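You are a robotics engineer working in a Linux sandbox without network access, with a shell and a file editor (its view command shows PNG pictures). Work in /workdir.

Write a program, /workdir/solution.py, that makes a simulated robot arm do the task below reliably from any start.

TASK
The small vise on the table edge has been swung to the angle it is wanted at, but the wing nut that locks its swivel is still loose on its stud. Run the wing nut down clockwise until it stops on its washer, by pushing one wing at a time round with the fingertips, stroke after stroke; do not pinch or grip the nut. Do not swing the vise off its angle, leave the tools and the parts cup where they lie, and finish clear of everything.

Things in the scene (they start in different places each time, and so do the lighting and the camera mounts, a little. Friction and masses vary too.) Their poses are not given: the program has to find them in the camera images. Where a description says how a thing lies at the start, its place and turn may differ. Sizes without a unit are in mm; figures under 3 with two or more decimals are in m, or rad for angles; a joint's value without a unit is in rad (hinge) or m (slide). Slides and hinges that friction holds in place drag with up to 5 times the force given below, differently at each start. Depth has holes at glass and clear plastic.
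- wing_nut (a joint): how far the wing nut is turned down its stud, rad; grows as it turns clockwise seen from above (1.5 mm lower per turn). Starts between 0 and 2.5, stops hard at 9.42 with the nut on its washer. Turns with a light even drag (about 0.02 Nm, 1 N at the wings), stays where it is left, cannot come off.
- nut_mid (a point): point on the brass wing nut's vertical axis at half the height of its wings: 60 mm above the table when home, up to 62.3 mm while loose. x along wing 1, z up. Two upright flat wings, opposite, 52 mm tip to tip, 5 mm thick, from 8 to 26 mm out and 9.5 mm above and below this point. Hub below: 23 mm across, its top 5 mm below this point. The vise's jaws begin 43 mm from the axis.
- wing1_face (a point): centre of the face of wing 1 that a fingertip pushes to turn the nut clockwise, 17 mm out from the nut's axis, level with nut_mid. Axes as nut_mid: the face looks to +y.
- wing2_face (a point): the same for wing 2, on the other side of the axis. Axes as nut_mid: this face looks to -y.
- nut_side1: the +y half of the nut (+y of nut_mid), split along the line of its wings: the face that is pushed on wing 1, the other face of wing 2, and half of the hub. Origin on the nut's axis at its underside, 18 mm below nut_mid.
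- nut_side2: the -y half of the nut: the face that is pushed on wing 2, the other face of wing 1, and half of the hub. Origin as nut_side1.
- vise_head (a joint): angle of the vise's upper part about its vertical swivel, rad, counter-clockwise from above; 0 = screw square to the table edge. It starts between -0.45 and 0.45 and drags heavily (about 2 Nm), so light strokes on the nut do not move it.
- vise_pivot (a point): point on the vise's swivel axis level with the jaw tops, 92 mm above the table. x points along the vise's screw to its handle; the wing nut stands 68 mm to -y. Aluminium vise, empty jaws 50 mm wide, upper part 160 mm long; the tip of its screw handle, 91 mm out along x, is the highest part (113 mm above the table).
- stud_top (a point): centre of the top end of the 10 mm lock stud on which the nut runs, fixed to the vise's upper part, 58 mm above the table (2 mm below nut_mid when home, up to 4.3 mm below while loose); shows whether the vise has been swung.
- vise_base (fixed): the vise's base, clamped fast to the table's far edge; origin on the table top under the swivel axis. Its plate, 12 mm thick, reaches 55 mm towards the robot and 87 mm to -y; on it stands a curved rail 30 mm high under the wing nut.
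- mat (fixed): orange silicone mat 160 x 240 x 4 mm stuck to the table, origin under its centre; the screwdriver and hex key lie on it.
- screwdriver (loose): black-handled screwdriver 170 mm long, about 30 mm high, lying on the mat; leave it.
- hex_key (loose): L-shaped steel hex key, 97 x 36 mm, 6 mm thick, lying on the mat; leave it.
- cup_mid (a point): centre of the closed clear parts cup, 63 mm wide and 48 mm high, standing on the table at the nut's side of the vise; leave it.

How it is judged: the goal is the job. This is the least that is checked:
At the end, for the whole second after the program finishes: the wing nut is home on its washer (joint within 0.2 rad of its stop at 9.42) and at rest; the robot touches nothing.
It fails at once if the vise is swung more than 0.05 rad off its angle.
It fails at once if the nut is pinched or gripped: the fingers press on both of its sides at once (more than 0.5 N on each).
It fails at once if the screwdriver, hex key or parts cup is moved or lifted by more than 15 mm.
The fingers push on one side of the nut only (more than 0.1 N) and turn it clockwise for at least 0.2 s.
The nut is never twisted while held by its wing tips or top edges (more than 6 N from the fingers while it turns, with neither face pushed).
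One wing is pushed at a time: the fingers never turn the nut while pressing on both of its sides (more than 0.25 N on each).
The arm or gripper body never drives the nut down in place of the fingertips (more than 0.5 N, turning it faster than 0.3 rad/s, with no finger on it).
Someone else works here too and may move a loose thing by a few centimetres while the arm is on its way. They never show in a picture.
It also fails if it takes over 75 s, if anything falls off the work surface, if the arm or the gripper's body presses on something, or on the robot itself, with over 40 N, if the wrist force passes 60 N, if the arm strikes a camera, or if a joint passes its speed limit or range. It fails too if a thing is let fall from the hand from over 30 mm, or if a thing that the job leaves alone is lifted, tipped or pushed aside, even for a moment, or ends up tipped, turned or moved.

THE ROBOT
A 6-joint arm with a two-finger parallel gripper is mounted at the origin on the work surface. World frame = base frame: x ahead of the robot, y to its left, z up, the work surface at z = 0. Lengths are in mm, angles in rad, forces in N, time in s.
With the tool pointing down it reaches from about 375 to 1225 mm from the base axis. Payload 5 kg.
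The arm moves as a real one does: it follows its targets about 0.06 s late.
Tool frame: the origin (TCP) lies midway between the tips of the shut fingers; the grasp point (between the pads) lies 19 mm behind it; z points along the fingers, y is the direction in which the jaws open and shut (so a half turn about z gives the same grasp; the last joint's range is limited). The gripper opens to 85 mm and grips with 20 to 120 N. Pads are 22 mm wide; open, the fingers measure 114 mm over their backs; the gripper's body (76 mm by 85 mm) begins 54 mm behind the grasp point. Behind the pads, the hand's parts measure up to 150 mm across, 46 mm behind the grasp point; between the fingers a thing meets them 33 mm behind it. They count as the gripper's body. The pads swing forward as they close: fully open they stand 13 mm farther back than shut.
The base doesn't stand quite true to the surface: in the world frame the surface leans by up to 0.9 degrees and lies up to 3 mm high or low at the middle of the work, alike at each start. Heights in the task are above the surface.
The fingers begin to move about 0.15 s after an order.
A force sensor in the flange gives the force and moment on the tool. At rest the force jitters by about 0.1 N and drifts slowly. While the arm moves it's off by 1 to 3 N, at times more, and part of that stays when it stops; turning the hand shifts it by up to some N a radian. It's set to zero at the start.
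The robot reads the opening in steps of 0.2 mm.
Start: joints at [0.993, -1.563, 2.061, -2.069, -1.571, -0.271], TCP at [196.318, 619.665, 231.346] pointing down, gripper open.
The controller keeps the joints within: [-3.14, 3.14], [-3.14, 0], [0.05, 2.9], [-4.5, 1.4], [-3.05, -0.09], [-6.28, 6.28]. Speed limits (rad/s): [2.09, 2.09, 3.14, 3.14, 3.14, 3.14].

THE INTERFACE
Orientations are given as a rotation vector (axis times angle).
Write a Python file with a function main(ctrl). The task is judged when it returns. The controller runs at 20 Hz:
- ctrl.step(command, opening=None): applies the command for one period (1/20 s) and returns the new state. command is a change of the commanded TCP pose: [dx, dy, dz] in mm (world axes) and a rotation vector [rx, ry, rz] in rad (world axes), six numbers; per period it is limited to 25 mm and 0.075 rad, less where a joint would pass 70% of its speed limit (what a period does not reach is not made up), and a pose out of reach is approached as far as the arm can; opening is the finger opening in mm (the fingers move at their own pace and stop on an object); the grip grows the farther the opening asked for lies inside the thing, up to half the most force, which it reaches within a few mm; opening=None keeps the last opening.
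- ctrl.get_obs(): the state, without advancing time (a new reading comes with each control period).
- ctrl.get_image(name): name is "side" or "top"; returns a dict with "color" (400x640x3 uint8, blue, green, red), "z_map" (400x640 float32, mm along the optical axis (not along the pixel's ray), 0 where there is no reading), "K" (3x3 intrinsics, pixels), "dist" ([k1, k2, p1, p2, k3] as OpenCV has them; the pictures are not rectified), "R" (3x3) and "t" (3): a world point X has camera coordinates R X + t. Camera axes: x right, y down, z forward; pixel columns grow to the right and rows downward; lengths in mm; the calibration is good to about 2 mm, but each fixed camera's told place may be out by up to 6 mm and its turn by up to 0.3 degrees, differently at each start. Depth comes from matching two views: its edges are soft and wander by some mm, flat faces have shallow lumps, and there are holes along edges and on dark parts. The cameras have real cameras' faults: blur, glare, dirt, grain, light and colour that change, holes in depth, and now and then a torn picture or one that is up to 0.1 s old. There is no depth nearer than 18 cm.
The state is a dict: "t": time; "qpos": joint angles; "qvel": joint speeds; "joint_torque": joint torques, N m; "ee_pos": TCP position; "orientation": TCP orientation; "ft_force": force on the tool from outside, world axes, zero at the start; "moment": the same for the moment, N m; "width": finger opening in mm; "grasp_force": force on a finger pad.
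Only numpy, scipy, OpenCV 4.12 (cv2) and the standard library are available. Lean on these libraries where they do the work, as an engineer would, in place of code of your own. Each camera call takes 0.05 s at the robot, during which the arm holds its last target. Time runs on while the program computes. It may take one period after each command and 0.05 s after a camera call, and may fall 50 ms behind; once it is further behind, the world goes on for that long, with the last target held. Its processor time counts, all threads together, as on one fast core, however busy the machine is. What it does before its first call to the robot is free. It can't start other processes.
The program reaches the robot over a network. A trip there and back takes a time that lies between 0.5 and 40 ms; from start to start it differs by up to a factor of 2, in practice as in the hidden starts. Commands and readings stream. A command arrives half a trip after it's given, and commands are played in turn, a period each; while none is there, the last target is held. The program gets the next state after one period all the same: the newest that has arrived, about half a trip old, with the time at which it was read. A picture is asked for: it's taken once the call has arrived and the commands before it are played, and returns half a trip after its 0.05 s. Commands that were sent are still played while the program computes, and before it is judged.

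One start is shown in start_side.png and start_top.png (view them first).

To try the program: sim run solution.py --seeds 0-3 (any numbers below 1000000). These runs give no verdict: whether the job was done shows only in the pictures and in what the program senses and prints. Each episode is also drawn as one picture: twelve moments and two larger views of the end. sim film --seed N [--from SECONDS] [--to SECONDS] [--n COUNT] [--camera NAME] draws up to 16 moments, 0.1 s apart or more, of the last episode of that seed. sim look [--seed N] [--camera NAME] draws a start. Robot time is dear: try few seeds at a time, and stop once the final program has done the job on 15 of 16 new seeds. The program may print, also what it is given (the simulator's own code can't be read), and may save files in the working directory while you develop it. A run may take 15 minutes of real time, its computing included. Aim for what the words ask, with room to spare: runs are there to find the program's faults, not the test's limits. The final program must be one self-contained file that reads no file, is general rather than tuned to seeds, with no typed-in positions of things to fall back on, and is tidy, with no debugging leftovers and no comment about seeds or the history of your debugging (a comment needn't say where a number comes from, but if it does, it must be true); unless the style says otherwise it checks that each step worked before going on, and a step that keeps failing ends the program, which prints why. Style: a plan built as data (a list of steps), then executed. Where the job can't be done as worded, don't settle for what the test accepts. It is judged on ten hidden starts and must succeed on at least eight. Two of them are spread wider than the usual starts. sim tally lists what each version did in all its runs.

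View /workdir/start_side.png

View /workdir/start_top.png

```bash
cd /workdir; ls -la; sim --help; sim run --help; nproc; python3 -V
```

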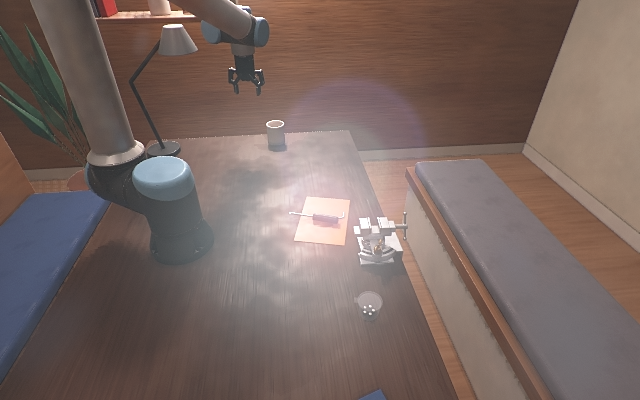

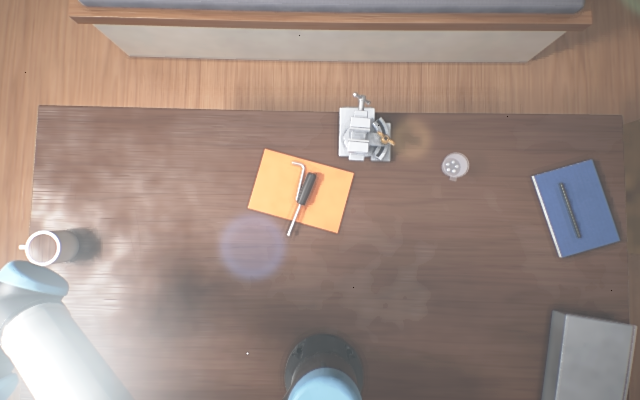

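```text
total 532
drwxr-xr-x  3 agent agent   4096 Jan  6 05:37 .
drwxr-xr-x 23 root  root    4096 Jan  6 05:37 ..
drwxr-xr-x  2 agent agent   4096 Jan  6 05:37 pics
-rw-r--r--  1 agent agent 303930 Jan  1  1970 start_side.png
-rw-r--r--  1 agent agent 224606 Jan  1  1970 start_top.png
usage: sim [-h] {run,look,film,tally} ...

positional arguments:
  {run,look,film,tally}

options:
  -h, --help            show this help message and exit
usage: sim run [-h] [--seeds SEEDS] [--film] program

positional arguments:
  program

options:
  -h, --help     show this help message and exit
  --seeds SEEDS
  --film
4
Python 3.13.15
```

```bash
cd /workdir; mkdir -p data; cat > grab.py <<'E'
import numpy as np, pickle, time
def main(ctrl):
    d={'obs':ctrl.get_obs()}
    for n in ('top','side'):
        d[n]=[ctrl.get_image(n) for _ in range(6)]
    print(d['obs'])
    for n in ('top','side'):
        i=d[n][0]; print(n,i['K'],i['dist'],i['R'],-np.array(i['R']).T@i['t'])
    f='/workdir/data/g_%d.pkl'%(time.time()*1000); print(f)
    pickle.dump(d,open(f,'wb'))
E
time sim run grab.py --seeds 0-5; ls data pics; sim look --help; sim film --help; sim tally
```

```text
seed 0: ran (2.33 s)
  peaks (forces smoothed over 0.04 s; joint_speed as a share of its limit): {'wrist_N': 0.03, 'joint_speed': 0.0}
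  printed:
    {'t': 0.0, 'qpos': array([ 0.9929889 , -1.56330599,  2.06122113, -2.06879582, -1.57079947,
           -0.27102891]), 'qvel': array([ 0.00065358, -0.00031931, -0.00131998, -0.00075422, -0.00121278,
            0.00010301]), 'joint_torque': array([-5.96618950e-01, -4.12999183e+01, -4.17208373e+01, -4.14139030e+00,
           -6.73887309e-03,  3.01653878e-03]), 'ee_pos': array([196.3174224 , 619.65183868, 231.33625886]), 'orientation': array([-2.53474831e+00, -1.85593284e+00, -1.25693326e-04]), 'ft_force': array([0., 0., 0.]), 'moment': array([-7.95415457e-05, -1.11917496e-03,  6.77000572e-04]), 'grasp_force': 0.0, 'width': 85.32000000000001}
    top [[473.9   0.  315.3]
     [  0.  473.9 176.3]
     [  0.    0.    1. ]] [ 0.16 -0.22  0.    0.    0.  ] [[-0.00728064 -0.99992343  0.01000595]
     [-0.9959668   0.00635626 -0.08949713]
     [ 0.08942668 -0.0106172  -0.99593682]] [ 366.547697     34.98436835 1217.17646646]
    side [[360.09444444   0.         323.37777778]
     [  0.         359.63888889 199.73888889]
     [  0.           0.           1.        ]] [-0.0562   0.06441  0.0006   0.00081 -0.02084] [[ 0.9885809  -0.15067537 -0.00217897]
     [-0.09376271 -0.60372859 -0.79165671]
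     [ 0.11796766  0.78282101 -0.61096228]] [ 335.73014995 -867.00649162  775.92849459]
    /workdir/data/g_1799215114414.pkl
seed 1: ran (2.14 s)
  peaks (forces smoothed over 0.04 s; joint_speed as a share of its limit): {'wrist_N': 0.03, 'joint_speed': 0.0}
  printed:
    {'t': 0.0, 'qpos': array([ 0.99300237, -1.56329365,  2.06120236, -2.06880922, -1.57079567,
           -0.2709933 ]), 'qvel': array([-0.00019472,  0.00027869, -0.00113905, -0.00029472,  0.00114778,
            0.00117337]), 'joint_torque': array([-5.94959509e-01, -4.13099529e+01, -4.17170498e+01, -4.14025387e+00,
            1.71726792e-03,  7.08171490e-03]), 'ee_pos': array([196.31638743, 619.66770745, 231.34181244]), 'orientation': array([-2.53476033e+00, -1.85589852e+00, -1.52733670e-04]), 'ft_force': array([0., 0., 0.]), 'moment': array([0.01297187, 0.00864742, 0.00488794]), 'grasp_force': 0.0, 'width': 85.32000000000001}
    top [[473.9   0.  315.3]
     [  0.  473.9 176.3]
     [  0.    0.    1. ]] [ 0.16 -0.22  0.    0.    0.  ] [[-0.02007045 -0.99978516  0.00517792]
     [-0.9948961   0.01945952 -0.09901051]
     [ 0.09888848 -0.00713868 -0.99507292]] [ 349.26311982   45.72398949 1238.3340131 ]
    side [[360.09444444   0.         323.37777778]
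     [  0.         359.63888889 199.73888889]
     [  0.           0.           1.        ]] [-0.0562   0.06441  0.0006   0.00081 -0.02084] [[ 0.98460658 -0.17197916 -0.03119361]
     [-0.13100643 -0.60800127 -0.78305285]
     [ 0.11570302  0.77508556 -0.62117243]] [ 335.44752933 -852.56389959  790.23673415]
    /workdir/data/g_1799215115704.pkl
seed 2: ran (2.13 s)
  peaks (forces smoothed over 0.04 s; joint_speed as a share of its limit): {'wrist_N': 0.03, 'joint_speed': 0.0}
  printed:
    {'t': 0.0, 'qpos': array([ 0.99302049, -1.56329319,  2.06121102, -2.06879707, -1.57081031,
           -0.2709825 ]), 'qvel': array([-0.0003477 , -0.00048721,  0.00068857,  0.00019893,  0.00055338,
           -0.000799  ]), 'joint_torque': array([-5.96591460e-01, -4.13166983e+01, -4.17211363e+01, -4.14154285e+00,
           -6.04451047e-03, -5.55665912e-03]), 'ee_pos': array([196.30414486, 619.66193397, 231.33468311]), 'orientation': array([-2.53477066e+00, -1.85592033e+00, -1.29611801e-04]), 'ft_force': array([0., 0., 0.]), 'moment': array([-0.00019913,  0.00188453,  0.00142111]), 'grasp_force': 0.0, 'width': 85.32000000000001}
    top [[473.9   0.  315.3]
     [  0.  473.9 176.3]
     [  0.    0.    1. ]] [ 0.16 -0.22  0.    0.    0.  ] [[ 0.01486906 -0.99931091  0.03400897]
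     [-0.9954251  -0.01800462 -0.09383344]
     [ 0.09438109 -0.03245817 -0.99500687]] [ 360.74687972   62.72031276 1243.38886243]
    side [[360.09444444   0.         323.37777778]
     [  0.         359.63888889 199.73888889]
     [  0.           0.           1.        ]] [-0.0562   0.06441  0.0006   0.00081 -0.02084] [[ 0.98599536 -0.16675388  0.00250895]
     [-0.10471458 -0.6307333  -0.76890205]
     [ 0.12979988  0.75787113 -0.63936166]] [ 331.94925008 -848.46042769  811.99948201]
    /workdir/data/g_1799215113536.pkl
seed 3: ran (2.13 s)
  peaks (forces smoothed over 0.04 s; joint_speed as a share of its limit): {'wrist_N': 0.03, 'joint_speed': 0.0}
  printed:
    {'t': 0.0, 'qpos': array([ 0.99300743, -1.56329561,  2.06119757, -2.0687986 , -1.57077755,
           -0.27100039]), 'qvel': array([-5.49715999e-04,  6.75358364e-04,  4.27331389e-05,  4.43121048e-04,
           -4.32262503e-04, -5.10924392e-04]), 'joint_torque': array([-6.02996226e-01, -4.13280312e+01, -4.17228603e+01, -4.13295766e+00,
           -2.43344628e-03, -1.14180014e-03]), 'ee_pos': array([196.30858523, 619.67116655, 231.34474343]), 'orientation': array([-2.53473648e+00, -1.85590473e+00, -1.36999119e-04]), 'ft_force': array([0., 0., 0.]), 'moment': array([-0.01021204,  0.00159949,  0.00778489]), 'grasp_force': 0.0, 'width': 85.32000000000001}
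    top [[473.9   0.  315.3]
     [  0.  473.9 176.3]
     [  0.    0.    1. ]] [ 0.16 -0.22  0.    0.    0.  ] [[ 2.33253214e-02 -9.99727666e-01 -7.23115984e-04]
     [-9.97672207e-01 -2.32309903e-02 -6.41130865e-02]
     [ 6.40788277e-02  2.21689107e-03 -9.97942378e-01]] [ 373.7861285    45.92925061 1244.29538342]
    side [[360.09444444   0.         323.37777778]
     [  0.         359.63888889 199.73888889]
     [  0.           0.           1.        ]] [-0.0562   0.06441  0.0006   0.00081 -0.02084] [[ 9.86780853e-01 -1.62060209e-01  1.92751486e-04]
     [-9.99251108e-02 -6.09377200e-01 -7.86558580e-01]
     [ 1.27587306e-01  7.76141686e-01 -6.17515638e-01]] [ 315.28401862 -843.14653758  776.64975391]
    /workdir/data/g_1799215113712.pkl
seed 4: ran (2.17 s)
  peaks (forces smoothed over 0.04 s; joint_speed as a share of its limit): {'wrist_N': 0.03, 'joint_speed': 0.0}
  printed:
    {'t': 0.0, 'qpos': array([ 0.99300554, -1.56329308,  2.06120721, -2.06878781, -1.57079286,
           -0.27100131]), 'qvel': array([-9.39176554e-05,  3.52927297e-04, -4.40436947e-04, -7.91235542e-04,
           -7.56113860e-04,  3.94810081e-04]), 'joint_torque': array([-5.97926003e-01, -4.13226357e+01, -4.17228946e+01, -4.13850822e+00,
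           -1.28881074e-02, -4.23194913e-03]), 'ee_pos': array([196.30887193, 619.66130984, 231.33586813]), 'orientation': array([-2.53475548e+00, -1.85591675e+00, -1.11742919e-04]), 'ft_force': array([0., 0., 0.]), 'moment': array([ 0.00181154, -0.00338817,  0.01585499]), 'grasp_force': 0.0, 'width': 85.32000000000001}
    top [[473.9   0.  315.3]
     [  0.  473.9 176.3]
     [  0.    0.    1. ]] [ 0.16 -0.22  0.    0.    0.  ] [[ 0.01188679 -0.9999062  -0.0068039 ]
     [-0.99472825 -0.01113158 -0.10194016]
     [ 0.10185486  0.00797977 -0.99476726]] [ 350.35522618   32.64827435 1241.81520947]
    side [[360.09444444   0.         323.37777778]
     [  0.         359.63888889 199.73888889]
     [  0.           0.           1.        ]] [-0.0562   0.06441  0.0006   0.00081 -0.02084] [[ 0.99414542 -0.10768038 -0.00893419]
     [-0.07381147 -0.61641044 -0.78395793]
     [ 0.07890976  0.78002763 -0.62074967]] [ 351.23355589 -879.59172234  804.82910962]
    /workdir/data/g_1799215128481.pkl
seed 5: ran (2.3 s)
  peaks (forces smoothed over 0.04 s; joint_speed as a share of its limit): {'wrist_N': 0.03, 'joint_speed': 0.0}
  printed:
    {'t': 0.0, 'qpos': array([ 0.99300844, -1.56330736,  2.06120371, -2.06881913, -1.5707903 ,
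           -0.27101823]), 'qvel': array([ 3.73487362e-04,  1.35708784e-03, -6.89570930e-04, -1.33855355e-03,
            1.88148384e-04,  8.37211417e-05]), 'joint_torque': array([-5.97169075e-01, -4.13366608e+01, -4.17305593e+01, -4.13498118e+00,
           -1.49419601e-02,  3.51823966e-03]), 'ee_pos': array([196.31209434, 619.67094099, 231.35074473]), 'orientation': array([-2.53472116e+00, -1.85593021e+00, -1.82478343e-04]), 'ft_force': array([0., 0., 0.]), 'moment': array([-0.0152587 , -0.00536665, -0.00130178]), 'grasp_force': 0.0, 'width': 85.32000000000001}
    top [[473.9   0.  315.3]
     [  0.  473.9 176.3]
     [  0.    0.    1. ]] [ 0.16 -0.22  0.    0.    0.  ] [[-0.01595239 -0.9995511   0.02535961]
     [-0.99628354  0.01374292 -0.08503088]
     [ 0.08464419 -0.02662181 -0.99605554]] [ 359.12160215   57.4955607  1229.198359  ]
    side [[360.09444444   0.         323.37777778]
     [  0.         359.63888889 199.73888889]
     [  0.           0.           1.        ]] [-0.0562   0.06441  0.0006   0.00081 -0.02084] [[ 0.98350788 -0.17850042 -0.02915216]
     [-0.13171036 -0.59638481 -0.79181914]
     [ 0.12395414  0.7826     -0.61005951]] [ 318.53084796 -855.83099116  795.88561753]
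    /workdir/data/g_1799215128414.pkl
6 run
data:
g_1799215113536.pkl
g_1799215113712.pkl
g_1799215114414.pkl
g_1799215115704.pkl
g_1799215128414.pkl
g_1799215128481.pkl

pics:
usage: sim look [-h] [--seed SEED] [--camera CAMERA]

options:
  -h, --help       show this help message and exit
  --seed SEED
  --camera CAMERA
usage: sim film [-h] [--seed SEED] [--from START] [--to STOP] [--n N]
                [--camera CAMERA]

options:
  -h, --help       show this help message and exit
  --seed SEED
  --from START
  --to STOP
  --n N
  --camera CAMERA
version 1, grab.py: 6 runs, on seeds 0-5; peak wrist force 0 N, highest fall 0 mm, largest shift of a thing to be left alone 0 mm
The program as it stands hasn't run.

real	0m32.344s
user	0m0.034s
sys	0m0.032s
```

```bash
cd /workdir; cat > v1.py <<'E'
import numpy as np,cv2,pickle,glob
def cloud(im,z=None):
    z=im['z_map'] if z is None else z
    v,u=np.mgrid[:400,:640]
    n=cv2.undistortPoints(np.stack([u,v],-1).reshape(-1,1,2).astype(float),np.array(im['K']),np.array(im['dist'])).reshape(400,640,2)
    P=np.dstack([n*z[...,None],z])
    return (P-im['t'])@np.array(im['R'])
def proj(im,X):
    return cv2.projectPoints(np.array(X,float).reshape(-1,3),cv2.Rodrigues(np.array(im['R']))[0],np.array(im['t']),np.array(im['K']),np.array(im['dist']))[0].reshape(-1,2)
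if __name__=='__main__':
  rows=[]
  for f in sorted(glob.glob('data/g_*')):
    d=pickle.load(open(f,'rb'))
    im=d['top'][0];W=cloud(im)
    m=(im['z_map']>0)&(W[...,2]>70)&(W[...,2]<110)&(W[...,0]>450)&(W[...,0]<750)&(abs(W[...,1])<400)
    c=np.median(W[m],0);print(f,c)
    row=[]
    for n in('top','side'):
        u,v=proj(d[n][0],c+[0,-30,-30])[0].astype(int)
        s=np.s_[v-40:v+40,u-40:u+40]
        col=np.median([i['color'] for i in d[n]],0).astype(np.uint8)
        row.append(cv2.resize(col[s],None,fx=5,fy=5,interpolation=cv2.INTER_CUBIC))
        h=cloud(d[n][0])[...,2]
        hh=cv2.applyColorMap(np.clip((h+10)*2,0,255).astype(np.uint8),cv2.COLORMAP_TURBO);hh[d[n][0]['z_map']==0]=0
        row.append(cv2.resize(hh[s],None,fx=5,fy=5,interpolation=cv2.INTER_NEAREST))
    rows.append(np.hstack(row))
  cv2.imwrite('a.png',np.vstack(rows[:3]));cv2.imwrite('b.png',np.vstack(rows[3:]))
E
python3 v1.py; sim look --seed 0 --camera foo; sim look --seed 0
```

View /workdir/a.png

View /workdir/b.png

```text
data/g_1799215113536.pkl [604.42408429 -17.15874666  88.98203529]
data/g_1799215113712.pkl [591.37244074 -36.09252195  90.90945829]
data/g_1799215114414.pkl [599.66622467  90.44327049  88.8936052 ]
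data/g_1799215115704.pkl [592.74592803  72.25483914  82.79407986]
data/g_1799215128414.pkl [597.7441632   77.35104776  83.44581453]
data/g_1799215128481.pkl [593.03675887  23.84883328  84.03916775]
picture: /workdir/pics/look_2.png
refused: cameras: side, top
```

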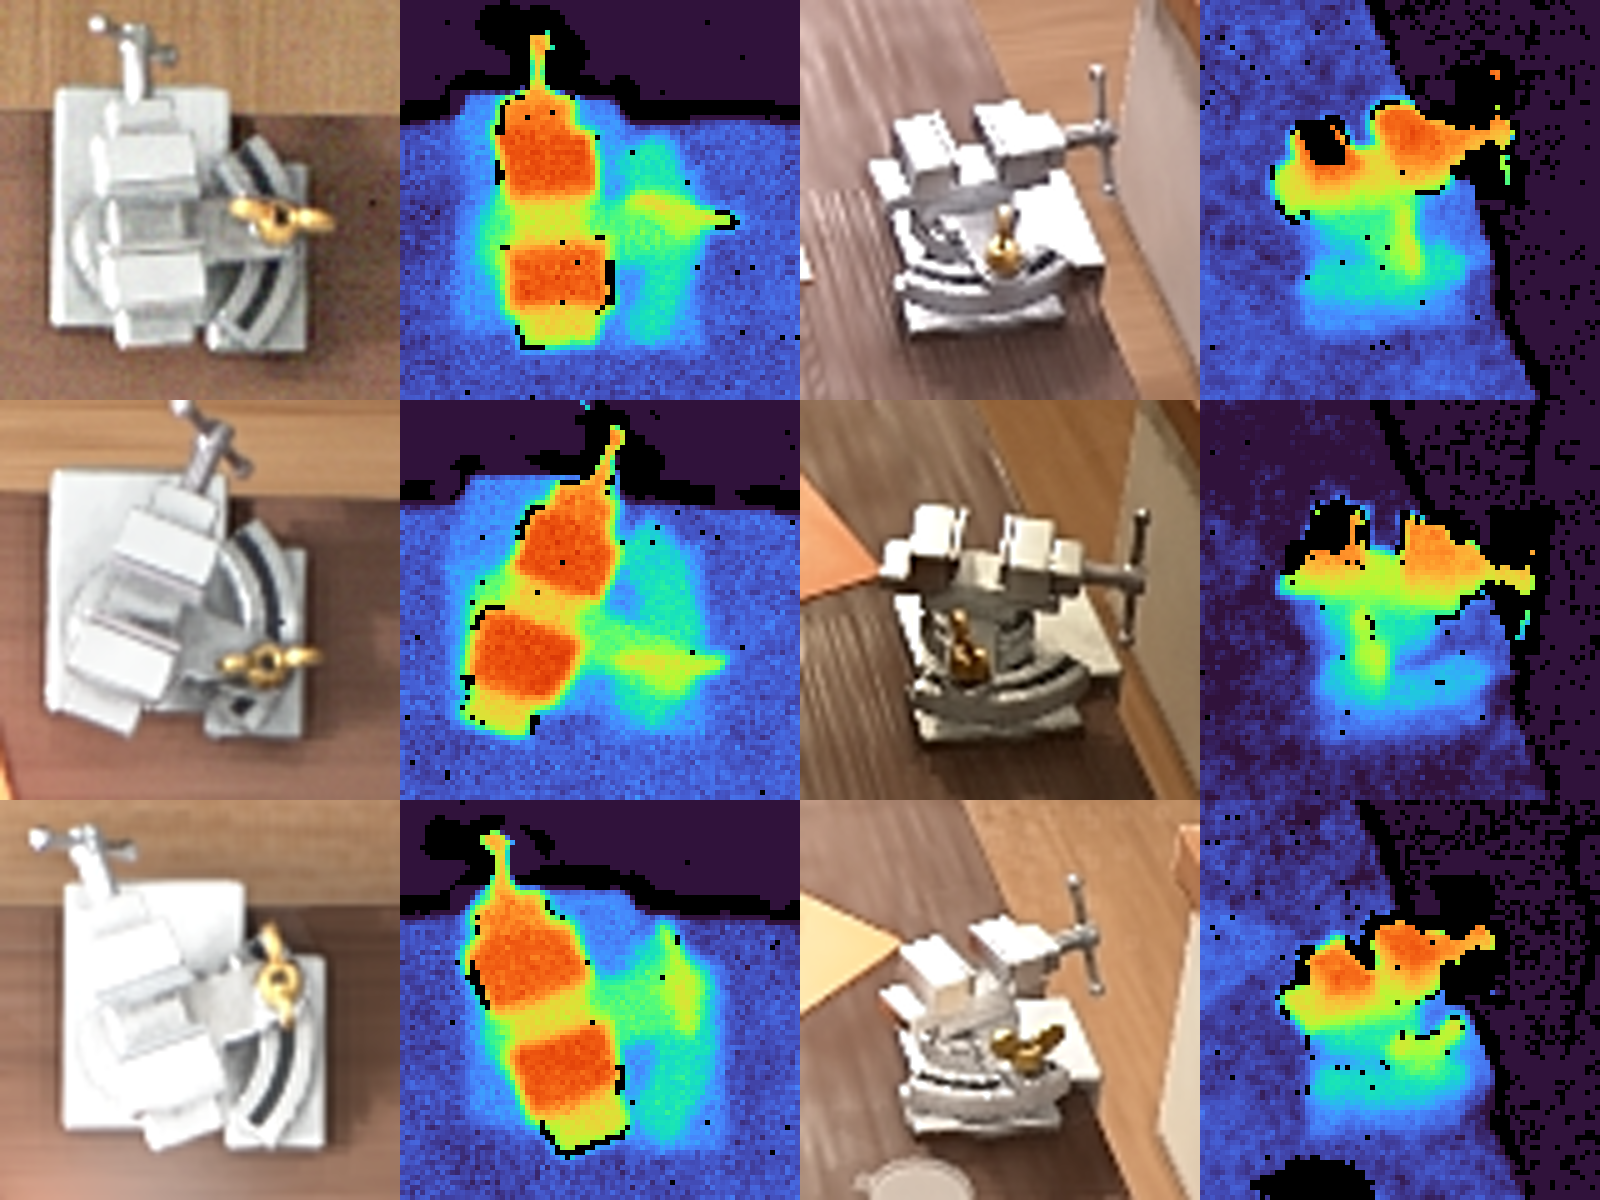

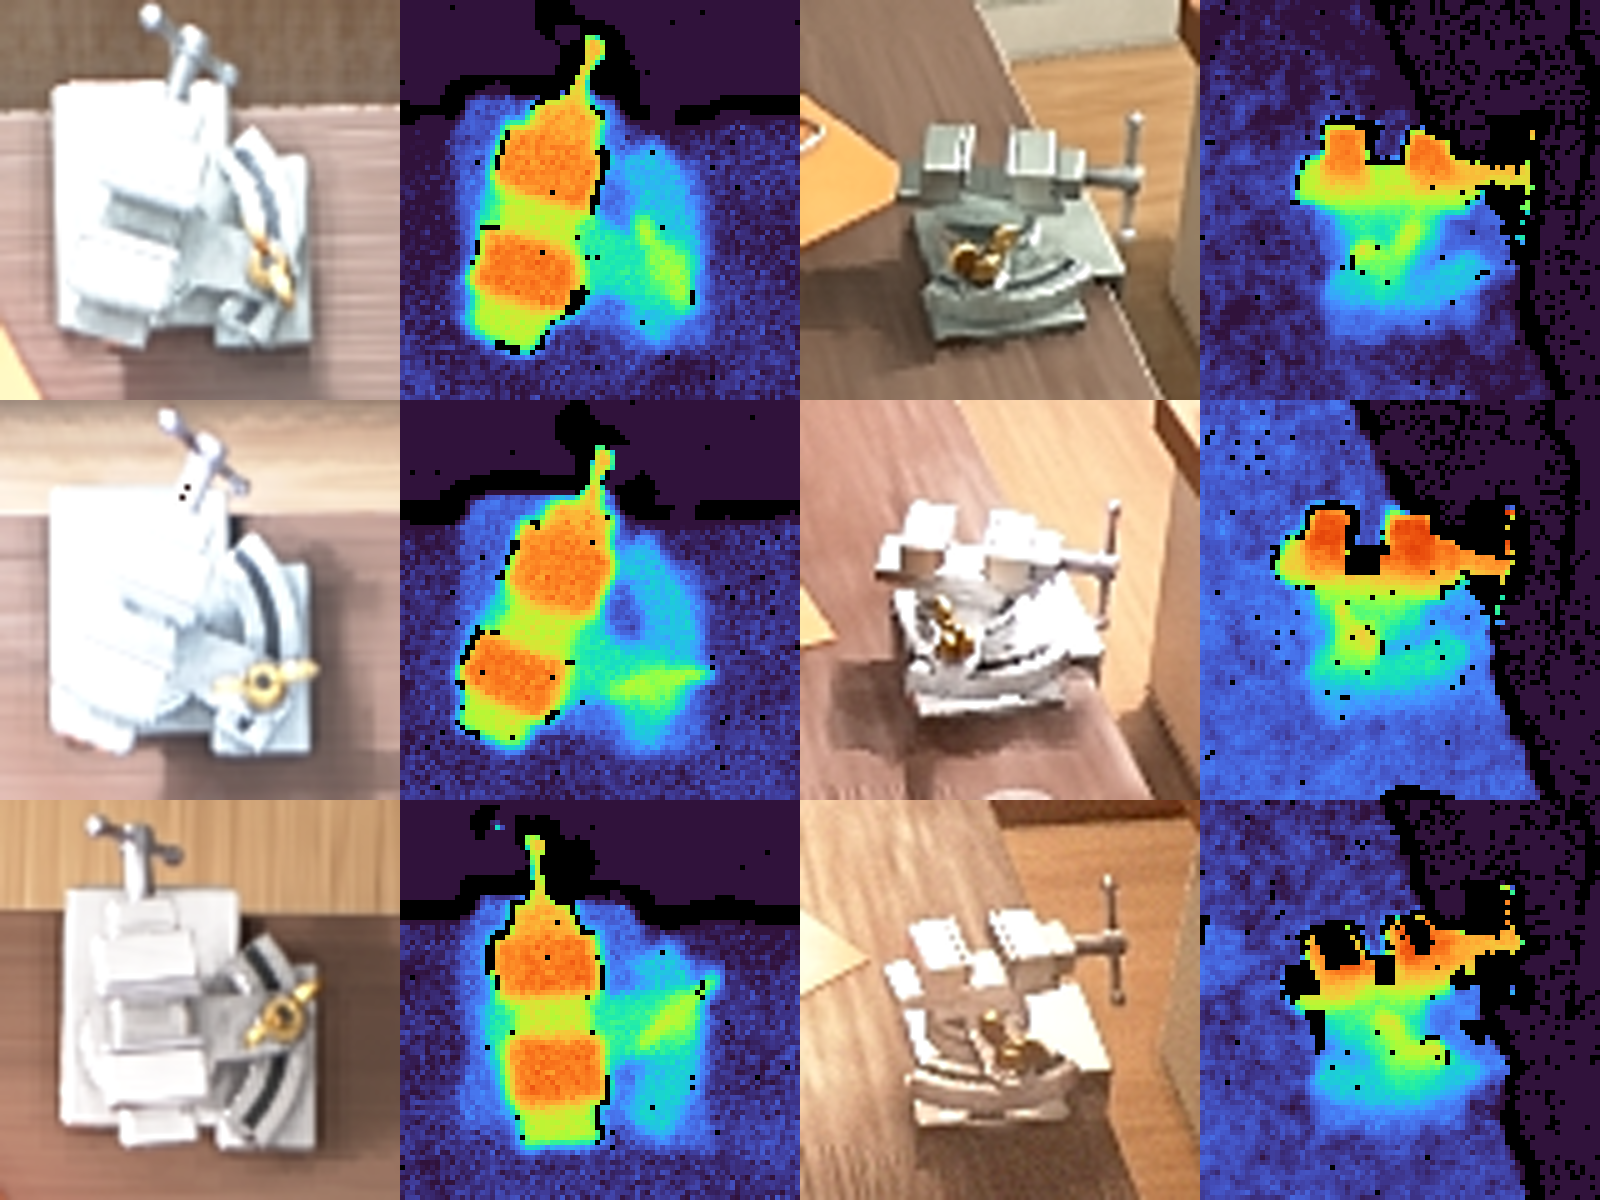

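```bash
cd /workdir; cat > v2.py <<'E'
from v1 import *
from scipy import ndimage as ni
import warnings;warnings.simplefilter('ignore')
Hs=[];Cs=[]
for f in sorted(glob.glob('data/g_*')):
    d=pickle.load(open(f,'rb'));im=d['top'][0]
    zs=np.array([i['z_map'] for i in d['top']]);zs[zs==0]=np.nan
    z=np.nanmedian(zs,0);W=cloud(im,z)
    col=np.median([i['color'] for i in d['top']],0).astype(np.uint8)
    m=(abs(W[...,2])<20)&(W[...,0]>250)&(abs(W[...,1])<400)
    P=W[m];A=np.c_[P[:,:2],np.ones(len(P))];k=np.ones(len(P),bool)
    for t in(6,4,3,3): p=np.linalg.lstsq(A[k],P[k,2])[0];k=abs(A@p-P[:,2])<t
    h=W[...,2]-W[...,:2]@p[:2]-p[2]
    m=(h>76)&(h<105)&(W[...,0]>450)&(abs(W[...,1])<400)
    Q=W[m][:,:2];c=Q.mean(0);e=np.linalg.svd(Q-c,full_matrices=False)[2][0];e*=np.sign(e[0])
    print(p,p@[600,0,1],c,np.arctan2(e[1],e[0]),np.median(h[m]))
    gx,gy=np.mgrid[110:-90:-.5,60:-110:-.5]
    XY=c+gx[...,None]*e+gy[...,None]*[-e[1],e[0]]
    from scipy.interpolate import griddata
    mm=np.isfinite(h)&(np.linalg.norm(W[...,:2]-c,axis=-1)<170)&(h>-20)
    H=griddata(W[mm][:,:2],h[mm],XY,fill_value=0);Hs.append(H)
    r=[]
    for zz in (92,60):
        uv=proj(im,np.dstack([XY,XY@p[:2]+p[2]+zz])).reshape(*gx.shape,2).astype(np.float32)
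        r.append(cv2.remap(col,uv,None,cv2.INTER_CUBIC))
    r.append(cv2.applyColorMap(np.clip((H+10)*2,0,255).astype(np.uint8),cv2.COLORMAP_TURBO))
    for a in r: a[20::40,::4]=0;a[::4,::40]=0
    Cs.append(np.vstack(r))
cv2.imwrite('a.png',np.hstack(Cs))
np.set_printoptions(linewidth=250)
M=np.median(Hs,0);print('   ',gy[0,::10].astype(int))
for i in range(0,400,10):print('%4d'%gx[i,0],' '.join('%3d'%v for v in M[i,::10]))
E
python3 v2.py
```

View /workdir/a.png

```text
[-0.00828809 -0.00717333  5.96355227] 0.990700297325743 [596.37544787 -18.76343729] 0.11205070502946522 89.07618992456034
[-0.01120484 -0.00973818  9.06620993] 2.343303459079486 [589.35500025 -36.66051066] -0.3785730826450785 90.52307272720378
[-1.11220152e-02 -5.06813085e-03  8.19833863e+00] 1.5251295108953196 [593.98728022  90.72192988] 0.36258007279392895 89.53951755721931
[-0.0127459  -0.00158139  0.41599779] -7.231543709791063 [585.59499049  72.72721057] -0.25612862593184593 90.57201495810497
[-0.01201064 -0.00661238  1.84927493] -5.357108229379509 [589.63731617  78.1946191 ] -0.4076557446008571 89.49853810407303
[-0.01287287 -0.00754972  2.15628988] -5.567430125459823 [585.94601926  22.85882966] 0.1081164326420841 90.39633451405533
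    [  60   55   50   45   40   35   30   25   20   15   10    5    0   -5  -10  -15  -20  -25  -30  -35  -40  -45  -50  -55  -60  -65  -70  -75  -80  -85  -90  -95 -100 -105]
 110   0   0   0  -1  -4  -6   0  11  12  20  16  14   5   0  -5  -5  -5  -1  -1  -1  -2  -2  -2  -2  -3  -3  -3  -3  -3  -4  -4   0   0   0
 105   0   0  -2  -6  -7  -5  12  14  17  32  22  28  25   9  -2  -8  -8  -8  -9  -4  -4  -4  -4  -4  -4  -4  -4  -4  -4  -2   0   0   0   0
 100   0  -3  -7  -7  -8   1   8  13  25  27  37  35  39  23  24   5  -4  -6  -9 -11 -12  -6  -6  -6  -6  -6  -2  -1   0   0   0   0   0   0
  95  -8  -9  -9 -10  -9   3   5  13  17  18  27  28  51  35  38  14   0  -3  -7 -10 -11 -13 -13  -6  -3  -1   0   0   0   0   0   0   0   0
  90 -10 -10 -12 -12  -7  -1   4   6   7   5  12  32  64  49  39   7 -10 -11 -11 -13 -13 -10  -6  -2  -1   0   0   0   0   0   0   0   0   0
  85 -11 -11 -11 -10  -6  -8  -7  -6  -6  -5   1  34  59  67  17  -5  -2 -11  -9  -7  -5  -6  -7  -4  -3  -3   0   0   0   0   0   0   0   0
  80 -12 -12 -11  -6  -5  -6   0  -4  -3  -1   9  26  52  43  19   5  -2  -9  -7  -4  -5  -4  -6  -6  -3  -3  -2  -1   0   0   0   0   0   0
  75 -10  -9  -6  -5  -8  -4   0   0   6  13  18  33  52  52  25  14   7   0  -5  -4  -5  -6  -7  -6  -2   0   0   0   0   0  -1   0   0   0
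  70  -9  -5  -5  -3  -3   0   6  11  15  25  33  43  64  56  37  27  13   8   7   4   2   1  -3  -5  -6  -6  -5   0  -1   0   0   0   0   0
  65  -4  -1   0   1   4   8  11  13  22  40  47  55  70  62  51  38  24  15  13  11  10   9   2  -4  -6  -6  -5  -6   0   0   0   0   0   0
  60   0   3   4   5   8  11  13  16  25  49  62  68  76  71  63  53  28  18  13  12  15  14  11   6   0  -3  -4  -7  -6  -6  -1   0   0   0
  55   0   4   6   6   9  11  16  24  35  59  73  78  80  79  73  64  33  24  19  17  18  19  16  14   9   3   0  -1  -3  -4  -4   0   0   0
  50   2   5   5   6  10  11  18  35  46  69  80  83  84  83  81  68  44  32  27  24  21  20  19  17  15  10   6   1   0   0   0   0   0   0
  45   3   6   6   6  10  13  21  47  60  73  84  85  85  86  82  71  55  46  31  26  21  21  20  21  22  18  12   5   1   0   0   0   0   0
  40   2   4   5   7  10  13  22  57  72  80  86  86  86  86  85  78  68  53  31  24  21  22  25  25  26  25  18  10   2   0   0   0   0   0
  35   1   5   5   8   9  12  23  65  82  88  89  90  89  90  90  86  79  60  31  21  19  25  28  29  28  28  23  14   6   2   0   0   0   0
  30   2   4   4   8   9  12  20  69  87  91  92  91  92  91  91  91  84  62  33  20  13  22  28  28  29  29  26  19  10   5   1   1   0  -1
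  25   0   5   6   7  10  12  20  65  89  91  92  92  92  92  91  92  87  66  29  19  13  17  26  29  29  29  29  24  15   7   3   1   1   0
  20   0   3   6   7  10  14  22  59  88  91  90  91  91  91  92  90  89  68  37  19  15  16  25  28  30  29  29  26  19  12   5   1   0   0
  15   0   1   5   7  12  16  27  50  87  90  91  91  91  91  91  91  88  66  37  25  22  24  28  31  32  32  32  32  26  18   9   1   0   0
  10   0   1   4   8  13  17  31  46  84  89  90  90  90  90  90  90  87  54  37  31  31  32  36  37  38  39  40  40  34  24   8   2   1   0
   5   0   0   2   8  11  20  33  41  51  70  75  72  75  76  76  74  54  42  39  38  39  39  40  40  44  47  49  46  42  22   8   4   1   0
   0  -1   0   2   7  12  22  35  41  49  63  66  66  66  67  67  63  50  42  40  40  40  41  42  47  52  55  55  54  38  23  10   5   2   0
  -5   0   0   1   8  13  23  35  44  53  63  66  66  66  66  66  63  52  44  41  41  41  41  43  49  56  58  58  54  40  23  11   4   1   0
 -10   0   0   1   7  11  25  39  51  62  68  70  70  69  68  68  67  59  52  44  41  40  42  46  52  55  56  57  53  41  23  10   4   3   1
 -15   0   0   1   6  11  21  42  58  75  79  80  79  79  78  78  77  72  62  46  41  39  44  42  41  47  51  48  43  29  14  10   4   0   0
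 -20   0   0   1   7  11  16  38  65  84  87  88  89  88  87  87  87  83  68  43  37  35  38  38  40  41  40  39  33  22  12   7   3   0   0
 -25   0   0   3   6  12  13  28  65  87  90  91  91  91  92  91  91  87  66  36  19  14  17  24  30  34  33  32  27  17  11   4   1   0   0
 -30   0   0   2   4  11  13  22  65  87  92  92  92  92  91  92  91  89  66  29  13  13  13  22  30  30  30  29  22  13   4   1   0   0   0
 -35   0   0   0   1   9  12  16  59  88  91  92  91  92  92  92  92  89  60  22  13  12  12  22  28  28  29  26  18   8   1   0   0   0   0
 -40   0   0   0   0   4  11  13  52  89  92  92  92  91  91  91  91  86  47  16  10  11  12  18  23  26  28  23  13   6   1   0  -1  -1   0
 -45   0   0  -1   0   3   5   8  17  85  91  91  90  91  90  90  90  53  12   8   9   9  13  16  19  18  17  12   6   2   0   0   0   0   0
 -50   0   0   0   1   1   0   1   6  37  69  74  72  74  74  74  56  24   9   4   6  10  15  16  16  16  13   8   4   0   0   0   0   0   0
 -55   0   0   0   1   0   0   0   4  27  60  65  66  66  65  65  52  24   7   1   4   7  12  15  15  13  10   6   2   0   0   0   0   1   0
 -60  -1   0   0   0   0   0   1   2  16  54  63  64  64  65  63  45  17   3   1   3   5   5  11  13  10   6   5   1   1   0   0   0   0   0
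 -65   0   0   0   0   0   0   0   0   2   2   7  13  22  11   2   2   1   0   0   1   1   2   2   6   4   4   2   0   1   1   0   0   0   0
 -70   0  -1   0   0   0   0   0   0   0   0   0   0   0   0   0   0   1   0   0   1   0   0   0   0   0   0   0   0   0   0   0   0   0   0
 -75   0   0   0   0   0   0   0   0   0   0  -1  -1   0  -1  -1   0   0   0   0   0   0   0   0   0   0   0   0  -1   0  -1   0   0   0   0
 -80   0   0   0   0   0   0   0   0   0   0   0  -1  -1   0   0   0   0   0   0   0   0   0  -1   0   0  -1   0  -1  -1   0   0   0   0   0
 -85   0   1   0   1   0   0   0   0   0   0   0   0  -1  -1  -1   0   0   0   0  -1   0   0   0   0   0   0  -1   0  -2   0  -1  -1   0   0
```

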